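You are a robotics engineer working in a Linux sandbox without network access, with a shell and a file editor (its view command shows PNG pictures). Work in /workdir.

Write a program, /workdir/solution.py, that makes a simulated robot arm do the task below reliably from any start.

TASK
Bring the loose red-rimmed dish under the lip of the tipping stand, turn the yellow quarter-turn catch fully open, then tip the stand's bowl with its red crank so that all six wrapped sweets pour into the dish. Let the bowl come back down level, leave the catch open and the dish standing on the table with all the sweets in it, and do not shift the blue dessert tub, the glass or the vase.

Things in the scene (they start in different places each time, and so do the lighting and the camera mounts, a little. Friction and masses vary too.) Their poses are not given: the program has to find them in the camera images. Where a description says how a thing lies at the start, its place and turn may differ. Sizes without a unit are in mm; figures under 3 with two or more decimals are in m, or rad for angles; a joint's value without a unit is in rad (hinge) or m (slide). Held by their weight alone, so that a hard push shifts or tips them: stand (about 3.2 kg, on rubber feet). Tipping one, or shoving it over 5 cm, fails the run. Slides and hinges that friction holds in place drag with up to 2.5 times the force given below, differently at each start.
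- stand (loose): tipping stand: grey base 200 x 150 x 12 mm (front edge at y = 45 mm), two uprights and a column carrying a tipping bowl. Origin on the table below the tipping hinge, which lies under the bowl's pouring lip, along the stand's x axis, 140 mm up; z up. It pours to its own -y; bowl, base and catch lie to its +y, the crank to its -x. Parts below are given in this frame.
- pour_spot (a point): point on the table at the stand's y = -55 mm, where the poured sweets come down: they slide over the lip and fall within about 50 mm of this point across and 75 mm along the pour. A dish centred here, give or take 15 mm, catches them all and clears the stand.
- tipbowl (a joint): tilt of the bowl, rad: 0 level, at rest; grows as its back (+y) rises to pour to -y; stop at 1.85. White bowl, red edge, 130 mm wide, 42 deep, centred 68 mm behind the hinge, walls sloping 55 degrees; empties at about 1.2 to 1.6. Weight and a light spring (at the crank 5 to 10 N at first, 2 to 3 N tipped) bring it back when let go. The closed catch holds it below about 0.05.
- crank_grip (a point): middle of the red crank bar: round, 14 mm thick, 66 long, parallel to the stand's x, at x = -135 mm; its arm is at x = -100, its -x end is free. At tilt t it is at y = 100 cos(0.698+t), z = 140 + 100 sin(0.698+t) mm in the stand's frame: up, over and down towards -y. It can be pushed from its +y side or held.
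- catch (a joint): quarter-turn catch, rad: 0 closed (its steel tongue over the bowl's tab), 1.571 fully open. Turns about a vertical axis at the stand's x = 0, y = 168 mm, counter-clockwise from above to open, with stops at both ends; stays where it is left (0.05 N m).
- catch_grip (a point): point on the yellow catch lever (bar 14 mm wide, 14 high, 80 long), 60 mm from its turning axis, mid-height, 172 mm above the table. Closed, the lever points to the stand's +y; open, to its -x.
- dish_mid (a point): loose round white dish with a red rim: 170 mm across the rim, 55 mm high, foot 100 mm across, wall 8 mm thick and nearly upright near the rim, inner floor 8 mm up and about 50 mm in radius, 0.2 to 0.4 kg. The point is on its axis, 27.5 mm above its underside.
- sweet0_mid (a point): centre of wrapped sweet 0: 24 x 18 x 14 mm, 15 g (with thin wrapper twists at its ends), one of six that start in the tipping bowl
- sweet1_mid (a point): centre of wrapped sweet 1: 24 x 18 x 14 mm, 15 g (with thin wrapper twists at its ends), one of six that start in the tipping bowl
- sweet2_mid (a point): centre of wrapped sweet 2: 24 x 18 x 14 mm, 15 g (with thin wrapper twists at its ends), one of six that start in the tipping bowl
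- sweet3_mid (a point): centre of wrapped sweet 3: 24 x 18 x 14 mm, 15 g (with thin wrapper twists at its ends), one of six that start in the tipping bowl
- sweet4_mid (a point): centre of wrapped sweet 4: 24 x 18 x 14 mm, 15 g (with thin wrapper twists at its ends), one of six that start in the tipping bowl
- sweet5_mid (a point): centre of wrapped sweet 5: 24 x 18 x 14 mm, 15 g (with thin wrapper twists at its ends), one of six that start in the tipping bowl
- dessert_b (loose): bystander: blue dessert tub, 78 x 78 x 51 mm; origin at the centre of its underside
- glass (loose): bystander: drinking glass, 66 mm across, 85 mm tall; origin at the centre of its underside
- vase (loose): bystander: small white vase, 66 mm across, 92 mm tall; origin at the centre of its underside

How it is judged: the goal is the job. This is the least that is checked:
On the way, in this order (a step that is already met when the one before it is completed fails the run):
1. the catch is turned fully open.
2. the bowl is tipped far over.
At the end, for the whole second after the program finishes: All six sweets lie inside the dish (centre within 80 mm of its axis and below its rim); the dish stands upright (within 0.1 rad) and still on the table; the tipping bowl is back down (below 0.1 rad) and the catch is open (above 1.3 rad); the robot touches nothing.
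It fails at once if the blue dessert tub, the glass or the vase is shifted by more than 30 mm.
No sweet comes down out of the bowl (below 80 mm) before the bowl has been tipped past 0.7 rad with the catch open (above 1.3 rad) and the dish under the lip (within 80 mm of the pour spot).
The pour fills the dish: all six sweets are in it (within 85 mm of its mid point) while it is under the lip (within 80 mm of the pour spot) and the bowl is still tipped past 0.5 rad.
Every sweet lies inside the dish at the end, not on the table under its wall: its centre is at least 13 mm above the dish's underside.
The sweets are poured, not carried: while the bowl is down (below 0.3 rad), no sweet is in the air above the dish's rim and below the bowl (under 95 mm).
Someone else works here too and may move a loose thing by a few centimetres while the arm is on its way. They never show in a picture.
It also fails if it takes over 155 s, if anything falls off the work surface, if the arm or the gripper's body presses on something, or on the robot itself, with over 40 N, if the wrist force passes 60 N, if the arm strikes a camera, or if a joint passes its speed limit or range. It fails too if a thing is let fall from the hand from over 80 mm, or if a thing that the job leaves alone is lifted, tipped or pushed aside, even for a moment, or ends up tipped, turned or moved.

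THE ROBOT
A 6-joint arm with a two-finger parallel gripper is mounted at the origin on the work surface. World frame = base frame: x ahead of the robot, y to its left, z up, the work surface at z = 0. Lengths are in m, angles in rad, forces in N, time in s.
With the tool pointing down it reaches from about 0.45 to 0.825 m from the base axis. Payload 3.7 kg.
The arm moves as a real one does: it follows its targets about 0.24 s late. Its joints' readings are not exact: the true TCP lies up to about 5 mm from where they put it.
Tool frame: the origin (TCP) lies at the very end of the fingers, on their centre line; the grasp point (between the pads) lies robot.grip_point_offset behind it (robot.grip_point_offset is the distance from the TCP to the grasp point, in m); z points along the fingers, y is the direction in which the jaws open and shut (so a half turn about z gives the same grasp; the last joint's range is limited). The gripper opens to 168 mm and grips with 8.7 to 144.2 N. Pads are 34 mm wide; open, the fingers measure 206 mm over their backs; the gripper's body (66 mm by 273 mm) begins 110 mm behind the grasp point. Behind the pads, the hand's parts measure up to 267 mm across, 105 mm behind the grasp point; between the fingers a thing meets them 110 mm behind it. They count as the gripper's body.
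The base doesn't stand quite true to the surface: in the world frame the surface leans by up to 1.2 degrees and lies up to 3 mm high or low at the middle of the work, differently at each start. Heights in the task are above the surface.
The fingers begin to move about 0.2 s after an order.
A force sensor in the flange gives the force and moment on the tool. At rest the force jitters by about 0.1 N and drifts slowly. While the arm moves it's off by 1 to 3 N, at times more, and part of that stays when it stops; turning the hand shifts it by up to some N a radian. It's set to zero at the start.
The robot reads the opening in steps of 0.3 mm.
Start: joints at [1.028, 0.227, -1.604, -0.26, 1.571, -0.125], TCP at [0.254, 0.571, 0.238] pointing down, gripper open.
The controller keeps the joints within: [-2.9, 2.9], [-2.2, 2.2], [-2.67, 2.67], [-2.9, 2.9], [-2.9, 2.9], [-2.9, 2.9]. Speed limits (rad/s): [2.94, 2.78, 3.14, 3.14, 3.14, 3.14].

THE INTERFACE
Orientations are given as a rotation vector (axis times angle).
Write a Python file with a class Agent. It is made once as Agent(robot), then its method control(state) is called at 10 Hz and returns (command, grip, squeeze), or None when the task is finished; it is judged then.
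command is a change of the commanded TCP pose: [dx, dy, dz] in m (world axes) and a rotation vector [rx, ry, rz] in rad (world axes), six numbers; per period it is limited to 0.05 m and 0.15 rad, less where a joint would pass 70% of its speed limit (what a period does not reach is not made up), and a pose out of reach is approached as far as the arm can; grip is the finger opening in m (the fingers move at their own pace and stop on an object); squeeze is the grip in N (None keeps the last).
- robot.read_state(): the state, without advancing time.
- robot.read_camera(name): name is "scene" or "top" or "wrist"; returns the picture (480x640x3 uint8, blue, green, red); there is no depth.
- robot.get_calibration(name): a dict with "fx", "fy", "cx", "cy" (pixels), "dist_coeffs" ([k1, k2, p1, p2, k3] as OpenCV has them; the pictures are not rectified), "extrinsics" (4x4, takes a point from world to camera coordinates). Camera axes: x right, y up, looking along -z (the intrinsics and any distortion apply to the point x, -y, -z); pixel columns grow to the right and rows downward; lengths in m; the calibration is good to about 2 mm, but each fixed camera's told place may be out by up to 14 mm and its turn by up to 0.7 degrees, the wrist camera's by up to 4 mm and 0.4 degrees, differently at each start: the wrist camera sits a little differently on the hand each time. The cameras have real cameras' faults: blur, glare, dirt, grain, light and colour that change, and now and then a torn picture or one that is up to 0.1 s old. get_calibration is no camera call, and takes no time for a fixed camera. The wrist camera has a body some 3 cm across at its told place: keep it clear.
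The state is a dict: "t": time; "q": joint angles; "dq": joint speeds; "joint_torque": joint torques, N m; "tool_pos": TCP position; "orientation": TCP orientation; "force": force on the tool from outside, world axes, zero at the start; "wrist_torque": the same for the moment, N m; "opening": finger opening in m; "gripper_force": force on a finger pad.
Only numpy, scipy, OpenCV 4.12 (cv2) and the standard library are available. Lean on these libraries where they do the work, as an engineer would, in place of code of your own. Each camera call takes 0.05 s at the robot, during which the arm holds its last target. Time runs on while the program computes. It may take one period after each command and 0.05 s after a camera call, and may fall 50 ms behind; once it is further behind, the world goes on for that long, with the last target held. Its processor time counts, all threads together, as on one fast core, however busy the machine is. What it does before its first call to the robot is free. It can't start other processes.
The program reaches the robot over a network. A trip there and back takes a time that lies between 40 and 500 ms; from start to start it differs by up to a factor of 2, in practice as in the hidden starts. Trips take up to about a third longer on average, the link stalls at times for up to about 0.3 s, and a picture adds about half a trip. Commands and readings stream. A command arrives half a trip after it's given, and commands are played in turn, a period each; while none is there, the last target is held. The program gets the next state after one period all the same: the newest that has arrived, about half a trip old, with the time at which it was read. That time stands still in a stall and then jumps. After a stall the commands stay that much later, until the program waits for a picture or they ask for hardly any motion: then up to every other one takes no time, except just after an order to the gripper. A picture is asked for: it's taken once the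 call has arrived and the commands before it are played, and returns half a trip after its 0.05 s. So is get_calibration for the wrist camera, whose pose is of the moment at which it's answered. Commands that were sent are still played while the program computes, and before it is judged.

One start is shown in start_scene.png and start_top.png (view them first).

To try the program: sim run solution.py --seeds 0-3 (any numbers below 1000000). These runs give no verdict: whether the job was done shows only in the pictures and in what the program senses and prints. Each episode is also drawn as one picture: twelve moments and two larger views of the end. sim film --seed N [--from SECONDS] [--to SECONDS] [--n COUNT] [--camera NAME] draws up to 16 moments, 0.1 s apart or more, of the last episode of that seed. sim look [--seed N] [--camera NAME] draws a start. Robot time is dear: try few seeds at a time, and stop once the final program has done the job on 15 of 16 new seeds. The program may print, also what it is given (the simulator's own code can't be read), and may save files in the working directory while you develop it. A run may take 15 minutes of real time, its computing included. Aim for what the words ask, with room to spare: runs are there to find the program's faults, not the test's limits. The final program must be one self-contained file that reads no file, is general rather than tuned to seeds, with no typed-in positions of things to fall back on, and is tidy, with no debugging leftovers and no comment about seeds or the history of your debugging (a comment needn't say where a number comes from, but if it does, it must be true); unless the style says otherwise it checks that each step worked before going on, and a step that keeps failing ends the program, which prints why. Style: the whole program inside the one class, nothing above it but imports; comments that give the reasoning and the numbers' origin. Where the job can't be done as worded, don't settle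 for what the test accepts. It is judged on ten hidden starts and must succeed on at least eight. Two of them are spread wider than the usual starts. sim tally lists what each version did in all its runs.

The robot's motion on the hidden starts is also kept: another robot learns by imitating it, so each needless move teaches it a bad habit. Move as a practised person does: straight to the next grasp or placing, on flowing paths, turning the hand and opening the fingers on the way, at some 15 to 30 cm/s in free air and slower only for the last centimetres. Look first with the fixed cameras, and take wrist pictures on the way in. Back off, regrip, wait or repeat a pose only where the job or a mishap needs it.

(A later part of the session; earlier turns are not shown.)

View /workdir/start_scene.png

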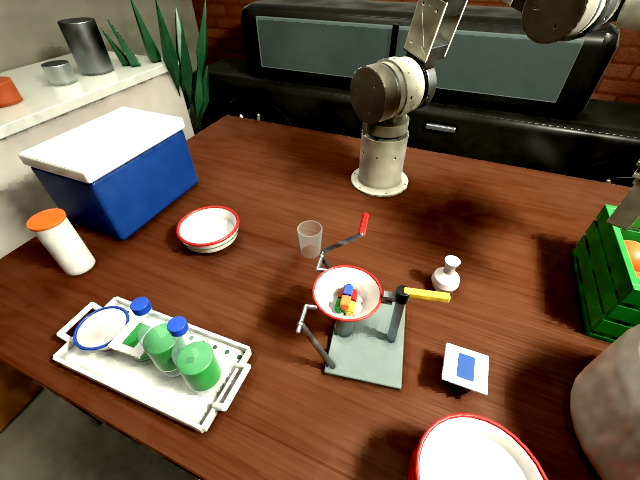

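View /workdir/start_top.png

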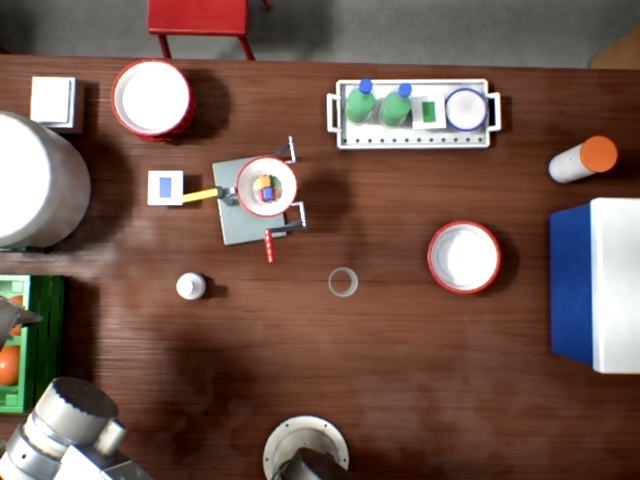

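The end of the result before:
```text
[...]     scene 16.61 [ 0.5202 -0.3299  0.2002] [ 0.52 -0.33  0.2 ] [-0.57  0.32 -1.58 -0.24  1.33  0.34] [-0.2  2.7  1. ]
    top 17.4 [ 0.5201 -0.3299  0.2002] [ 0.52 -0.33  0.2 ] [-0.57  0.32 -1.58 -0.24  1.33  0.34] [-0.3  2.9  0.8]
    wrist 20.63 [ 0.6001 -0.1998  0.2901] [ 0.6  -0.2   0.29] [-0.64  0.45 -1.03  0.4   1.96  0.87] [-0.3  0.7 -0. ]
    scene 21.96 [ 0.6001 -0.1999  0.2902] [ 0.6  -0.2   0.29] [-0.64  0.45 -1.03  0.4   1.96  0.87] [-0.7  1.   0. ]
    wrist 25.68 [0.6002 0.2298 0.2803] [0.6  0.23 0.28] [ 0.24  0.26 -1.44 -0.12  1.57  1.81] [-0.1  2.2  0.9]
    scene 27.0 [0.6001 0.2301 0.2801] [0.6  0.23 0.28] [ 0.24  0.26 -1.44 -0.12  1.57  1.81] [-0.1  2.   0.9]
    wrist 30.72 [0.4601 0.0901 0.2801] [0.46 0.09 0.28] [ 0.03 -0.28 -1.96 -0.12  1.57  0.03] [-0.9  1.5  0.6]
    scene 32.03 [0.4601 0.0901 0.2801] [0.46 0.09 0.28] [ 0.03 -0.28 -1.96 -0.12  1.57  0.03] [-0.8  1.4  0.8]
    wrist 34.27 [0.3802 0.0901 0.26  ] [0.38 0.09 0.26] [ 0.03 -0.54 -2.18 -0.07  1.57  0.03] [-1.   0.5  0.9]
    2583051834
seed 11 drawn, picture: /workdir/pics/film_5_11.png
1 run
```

```bash
cd /workdir; python3 -c "
import cv2,numpy as np,pickle
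for n,h in ((1,3247654858),(8,187800366),(11,2583051834)):
    log,p=pickle.load(open(f'data/s_{h}.pkl','rb'))
    im=[x[1] for x in p]; im=im[:2]+im[3:]
    cv2.imwrite(f'm{n}.png',np.vstack([np.hstack(im[i:i+3]) for i in range(0,15,3)]))
"
```

View /workdir/m1.png

View /workdir/m8.png

View /workdir/m11.png

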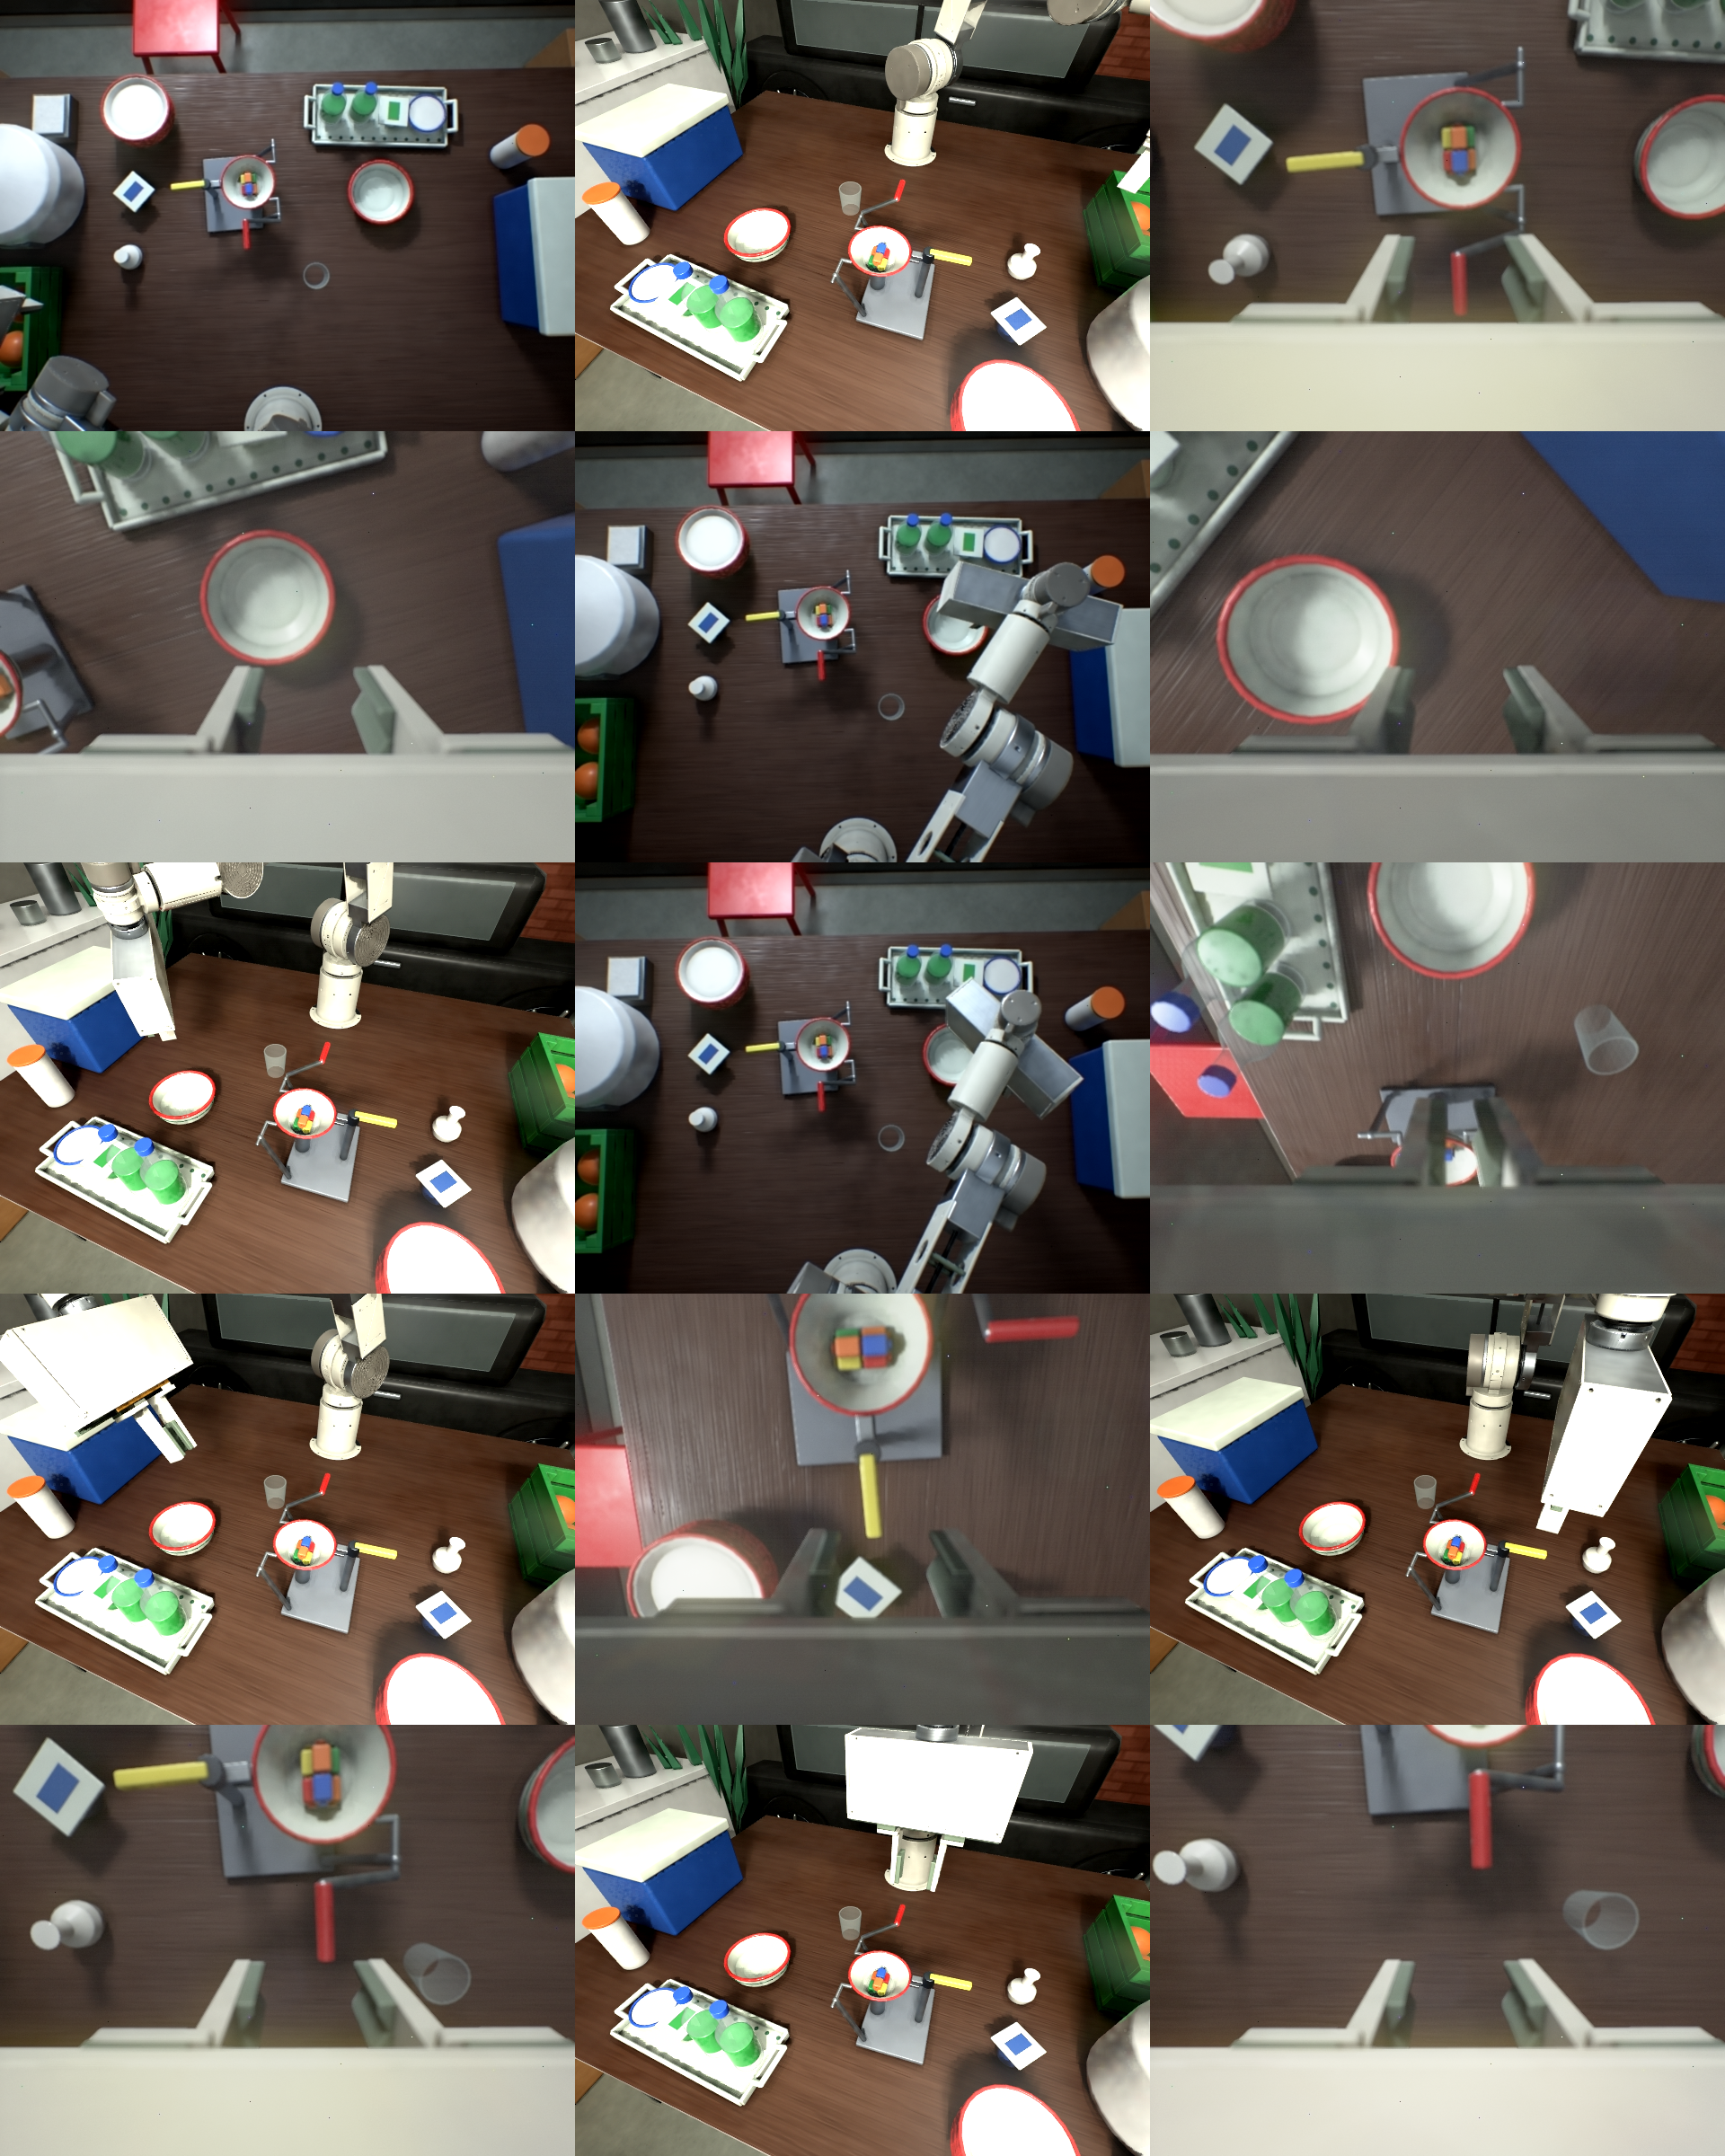

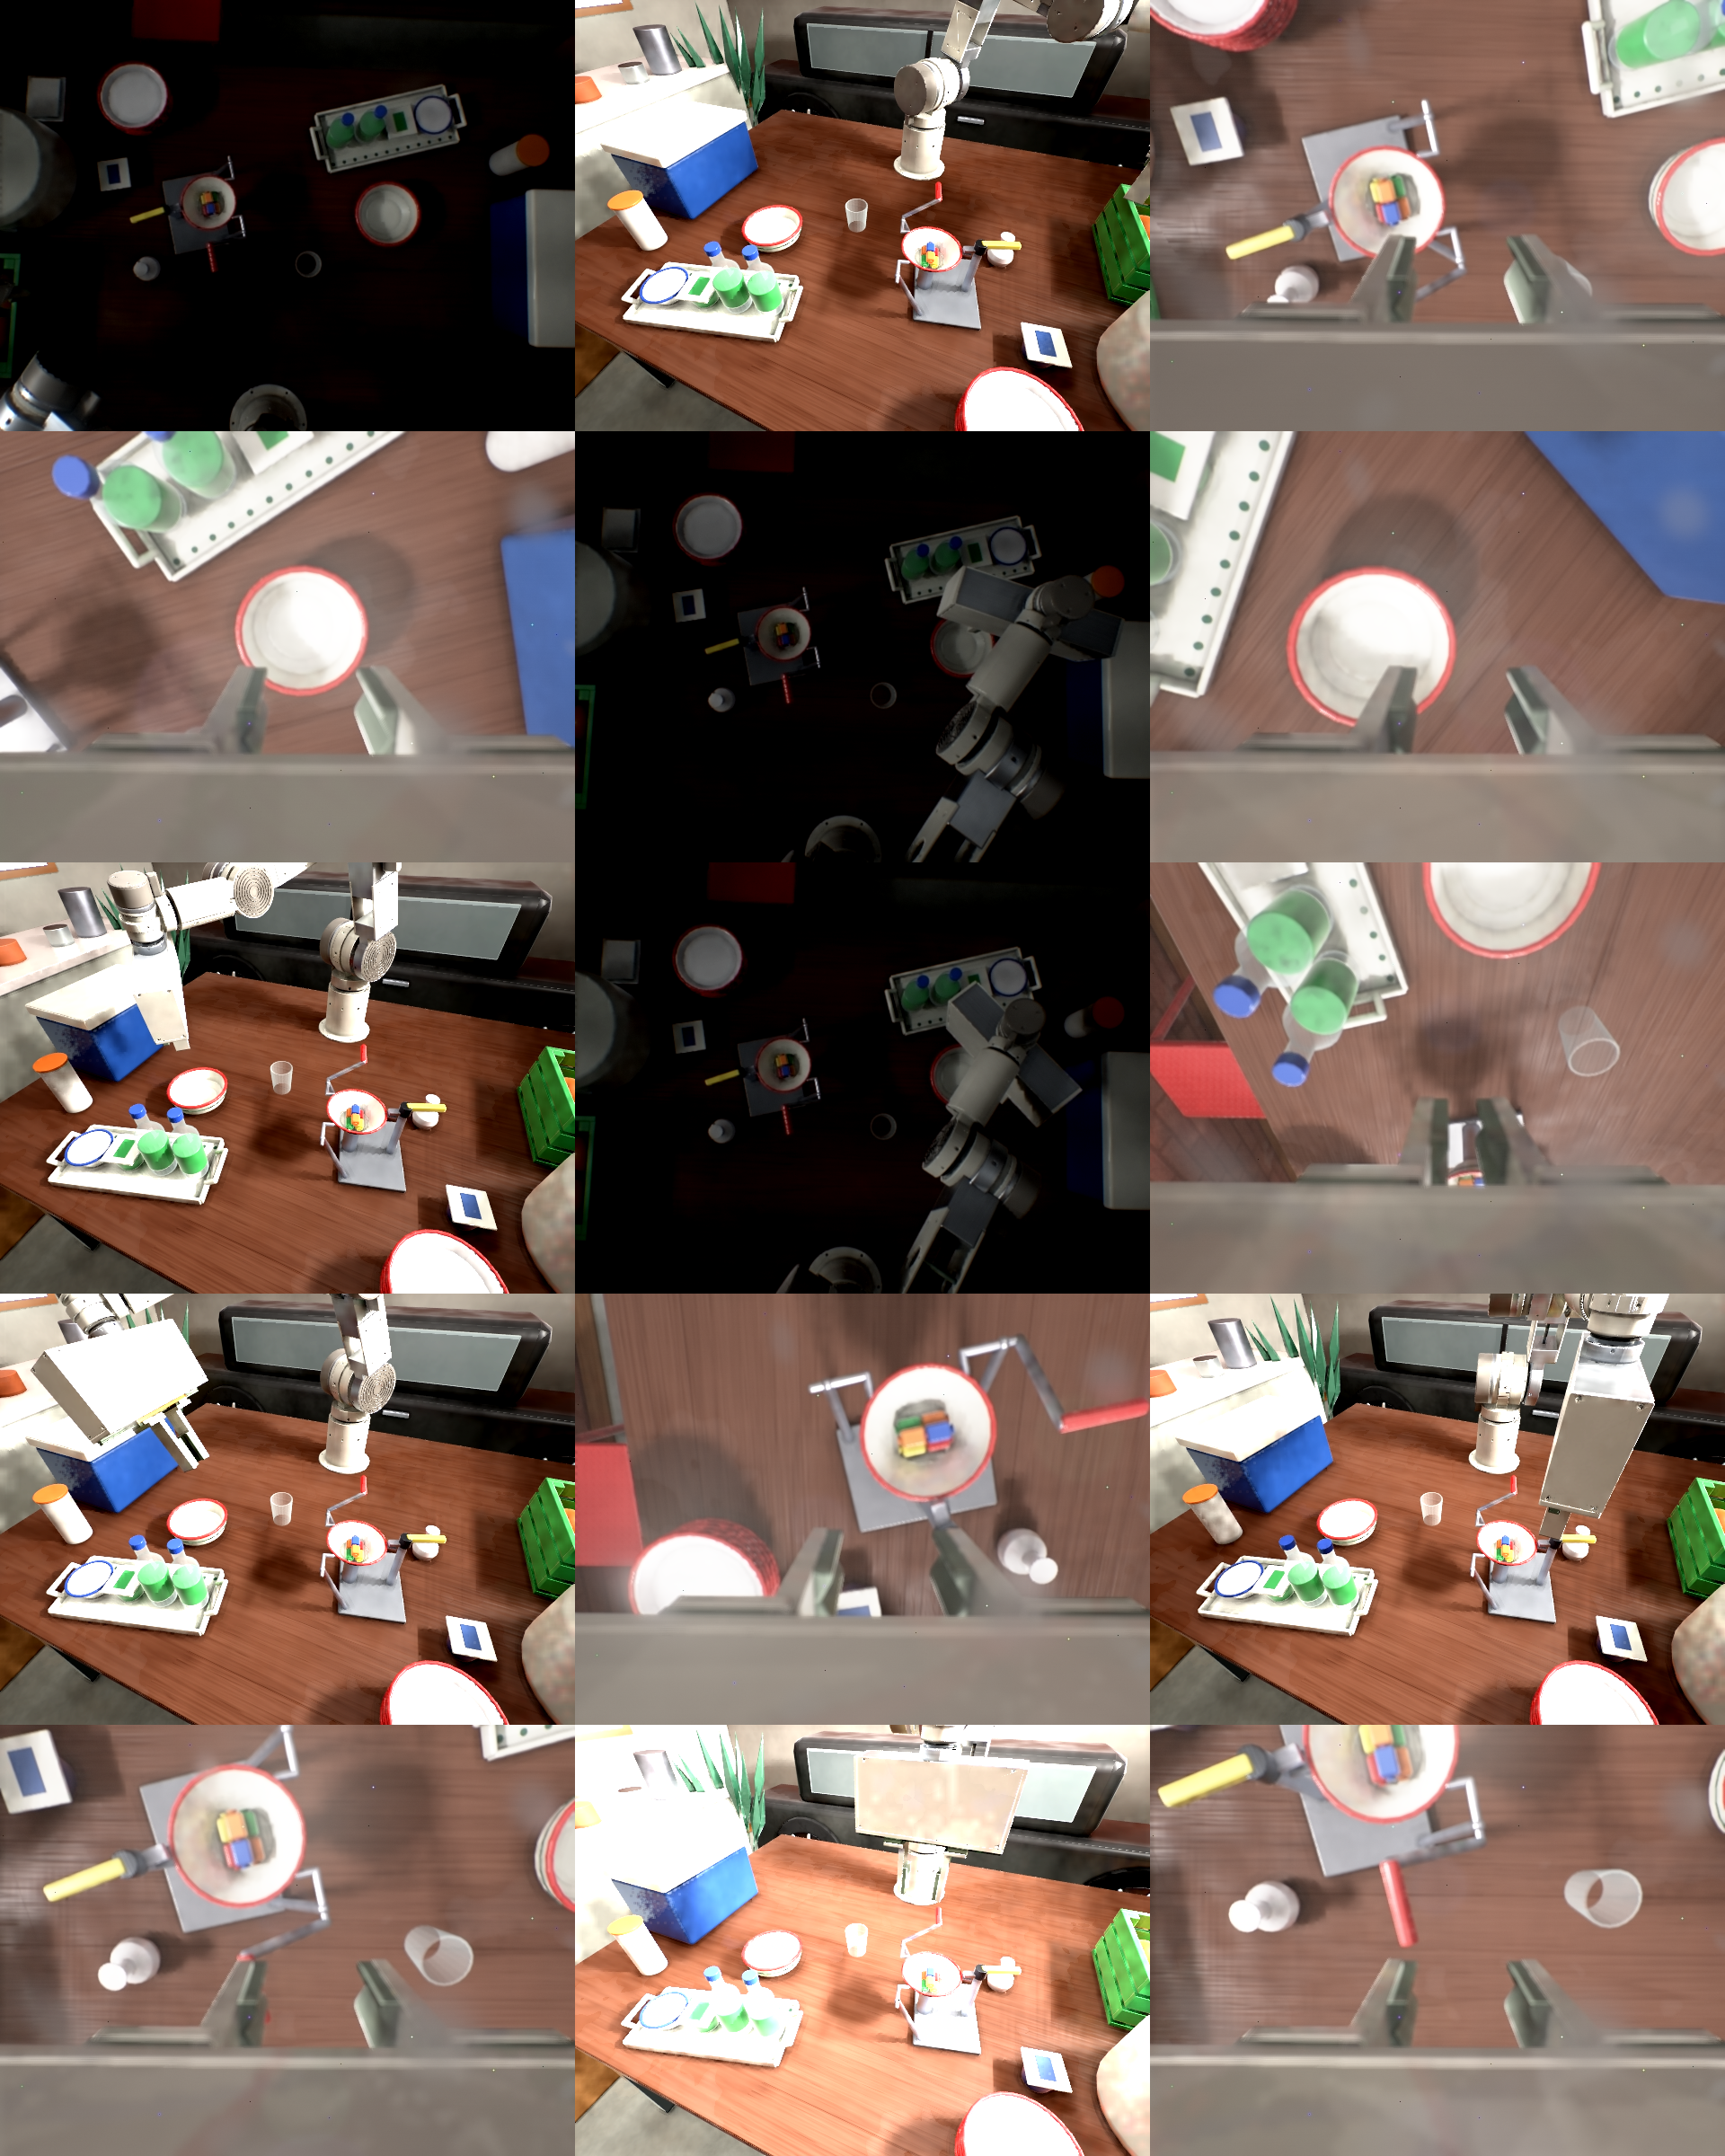

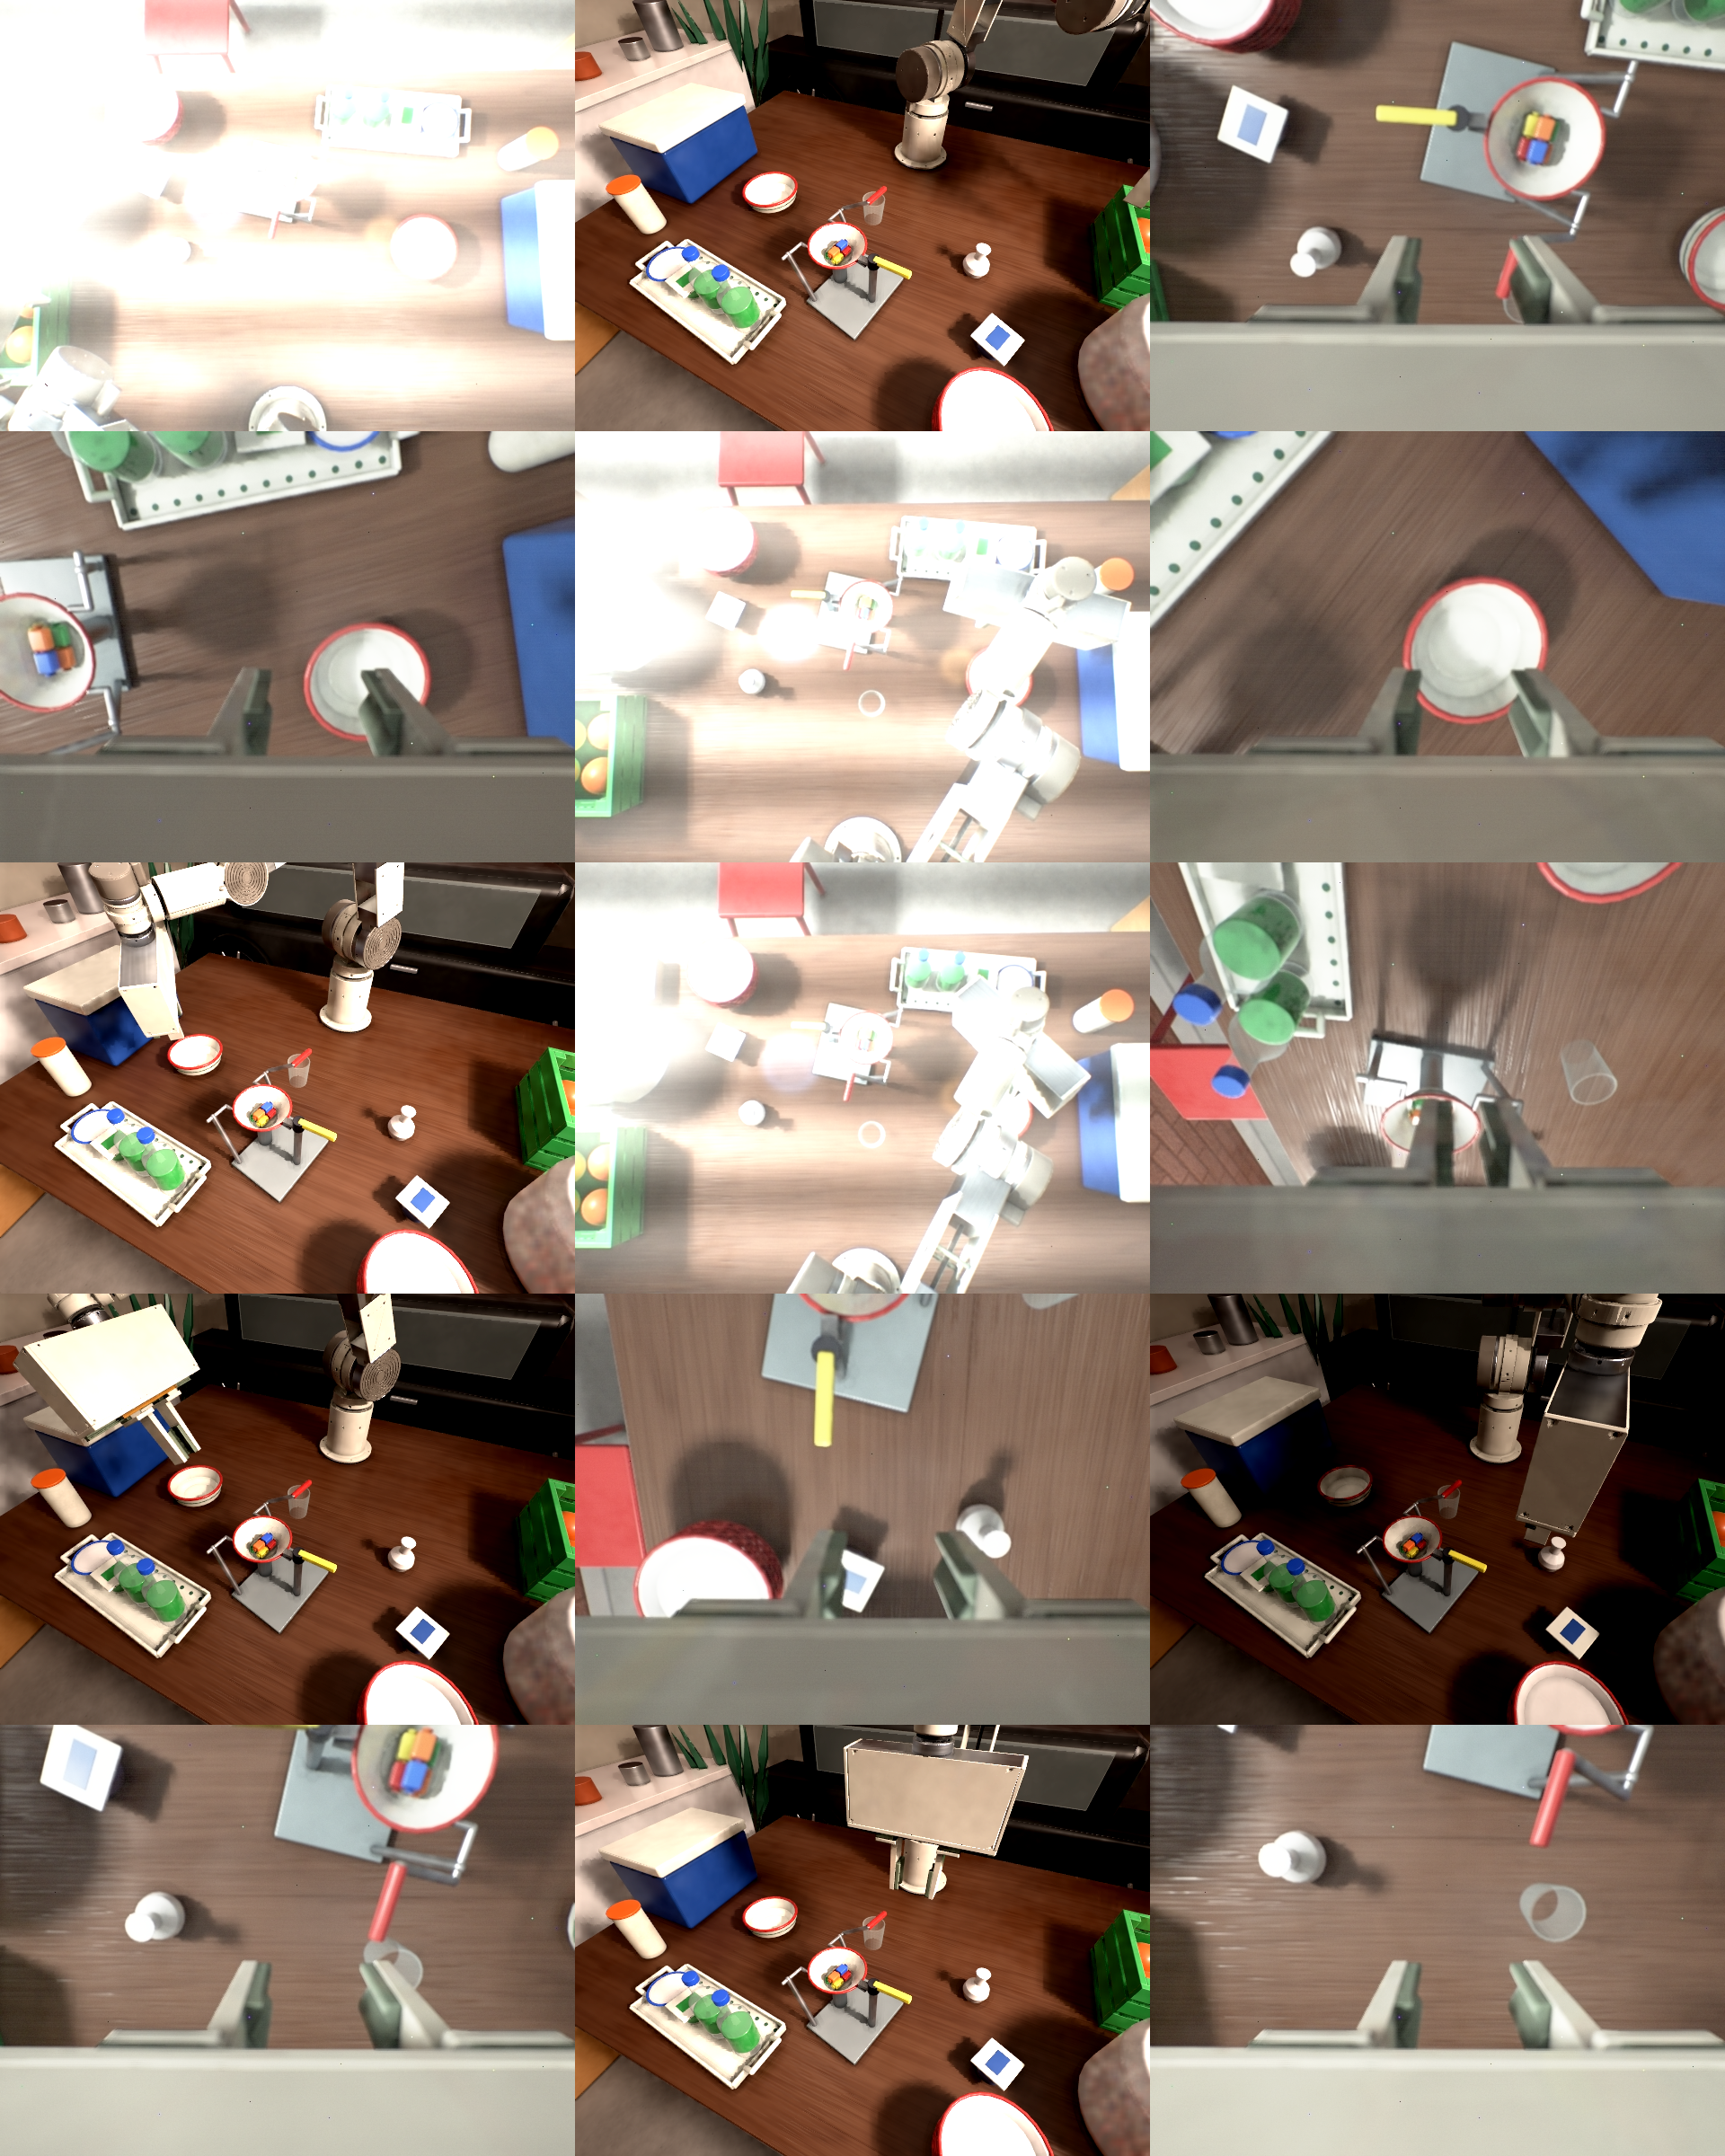

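```bash
cd /workdir; cat > kin.py <<'E'
import numpy as np,pickle
from scipy.optimize import least_squares
from scipy.spatial.transform import Rotation as Rot
def fk(q,a):
    R=Rot.from_euler('z',q[0]); p=np.array([0,0,a[0]])+R.apply([a[7],a[1],0])
    R=R*Rot.from_euler('y',q[1]); p=p+R.apply([0,0,a[2]])
    R=R*Rot.from_euler('y',-q[2]); p=p+R.apply([a[6],0,a[3]])
    R=R*Rot.from_euler('y',q[3]); p=p+R.apply([0,0,a[4]])
    R=R*Rot.from_euler('z',q[4]-np.pi/2); p=p+R.apply([a[5],0,0])
    return p,R*Rot.from_euler('y',np.pi/2)*Rot.from_euler('z',q[5]+np.pi)
if __name__=='__main__':
    log,p=pickle.load(open('data/s_3247654858.pkl','rb'))
    L=log[::5]
    for sg in (1,-1):
        def f(a): return np.concatenate([fk(np.r_[s['q'][:4],np.pi/2+sg*(s['q'][4]-np.pi/2),s['q'][5]],a)[0]-s['tool_pos'] for s in L])
        r=least_squares(f,[.3,.07,.4,.4,.1,.3,0,0]); print(sg,r.x.round(4),np.abs(r.fun).max())
    for s in L[::6]: print((fk(s['q'],r.x)[1].inv()*Rot.from_rotvec(s['orientation'])).as_rotvec().round(3))
    for s in log[10:40]: print(round(s['t'],2),s['tool_pos'].round(3),s.get('cmd',np.zeros(1)).round(3),round(s['opening'],4))
E
python3 kin.py
python3 -c "
import cv2,numpy as np,pickle
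log,p=pickle.load(open('data/s_3247654858.pkl','rb'))
log,p2=pickle.load(open('data/s_187800366.pkl','rb'))
log,p3=pickle.load(open('data/s_2583051834.pkl','rb'))
a=[p[6][1][120:340,60:300],p2[3][1][110:330,400:640],p3[1][1][150:260,160:280],p[10][1][60:280,60:300]]
a=[cv2.resize(x,(840,770),interpolation=cv2.INTER_CUBIC) for x in a]
cv2.imwrite('z.png',np.vstack([np.hstack(a[:2]),np.hstack(a[2:])]))
"
```

View /workdir/z.png

```text
1 [0.3096 0.078  0.3346 0.3257 0.2302 0.3134 0.     0.    ] 2.8495850123988475e-10
-1 [-0.2301  0.0809  0.1627  0.334   0.1357 -0.2167 -0.1833  0.064 ] 0.06064380446097728
[-0. -0.  0.]
[-0.  0. -0.]
[ 0. -0.  0.]
[ 0. -0. -0.]
[-0.  0. -0.]
[-0.  0.  0.]
2.78 [0.288 0.523 0.277] [0.358 0.423 0.358] 0.1681
2.88 [0.301 0.506 0.292] [0.36 0.42 0.36] 0.1681
2.98 [0.313 0.488 0.307] [0.] 0.1681
3.08 [0.326 0.47  0.321] [0.] 0.1681
3.18 [0.337 0.454 0.334] [0.] 0.1681
3.28 [0.347 0.44  0.345] [0.] 0.1681
3.38 [0.354 0.43  0.353] [0.361 0.418 0.36 ] 0.1681
3.48 [0.358 0.425 0.357] [0.366 0.41  0.359] 0.1681
3.58 [0.359 0.422 0.358] [0.372 0.399 0.358] 0.1681
3.68 [0.359 0.422 0.359] [0.381 0.385 0.356] 0.1681
3.78 [0.359 0.421 0.36 ] [0.391 0.367 0.354] 0.1681
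3.88 [0.36  0.421 0.36 ] [0.403 0.347 0.351] 0.1681
3.98 [0.361 0.419 0.361] [0.416 0.324 0.349] 0.1626
4.08 [0.364 0.413 0.36 ] [0.43  0.3   0.346] 0.1487
4.18 [0.37  0.404 0.358] [0.445 0.275 0.343] 0.1332
4.28 [0.378 0.391 0.357] [0.46 0.25 0.34] 0.1176
4.38 [0.387 0.376 0.356] [0.475 0.225 0.337] 0.1018
4.48 [0.398 0.357 0.354] [0.49  0.2   0.334] 0.0863
4.58 [0.41  0.336 0.351] [0.504 0.176 0.331] 0.0708
4.68 [0.424 0.314 0.349] [0.517 0.153 0.329] 0.0614
4.78 [0.437 0.292 0.346] [0.529 0.133 0.326] 0.0602
4.88 [0.453 0.265 0.343] [0.539 0.115 0.324] 0.0599
4.97 [0.466 0.242 0.341] [0.548 0.101 0.322] 0.0599
5.08 [0.482 0.215 0.338] [0.554 0.09  0.321] 0.0599
5.18 [0.496 0.191 0.335] [0.559 0.082 0.32 ] 0.0599
5.28 [0.508 0.17  0.332] [0.56 0.08 0.32] 0.0599
5.38 [0.521 0.146 0.329] [0.] 0.0599
5.48 [0.532 0.127 0.326] [0.] 0.0599
5.58 [0.541 0.111 0.324] [0.] 0.0599
5.67 [0.548 0.099 0.323] [0.] 0.0599
```

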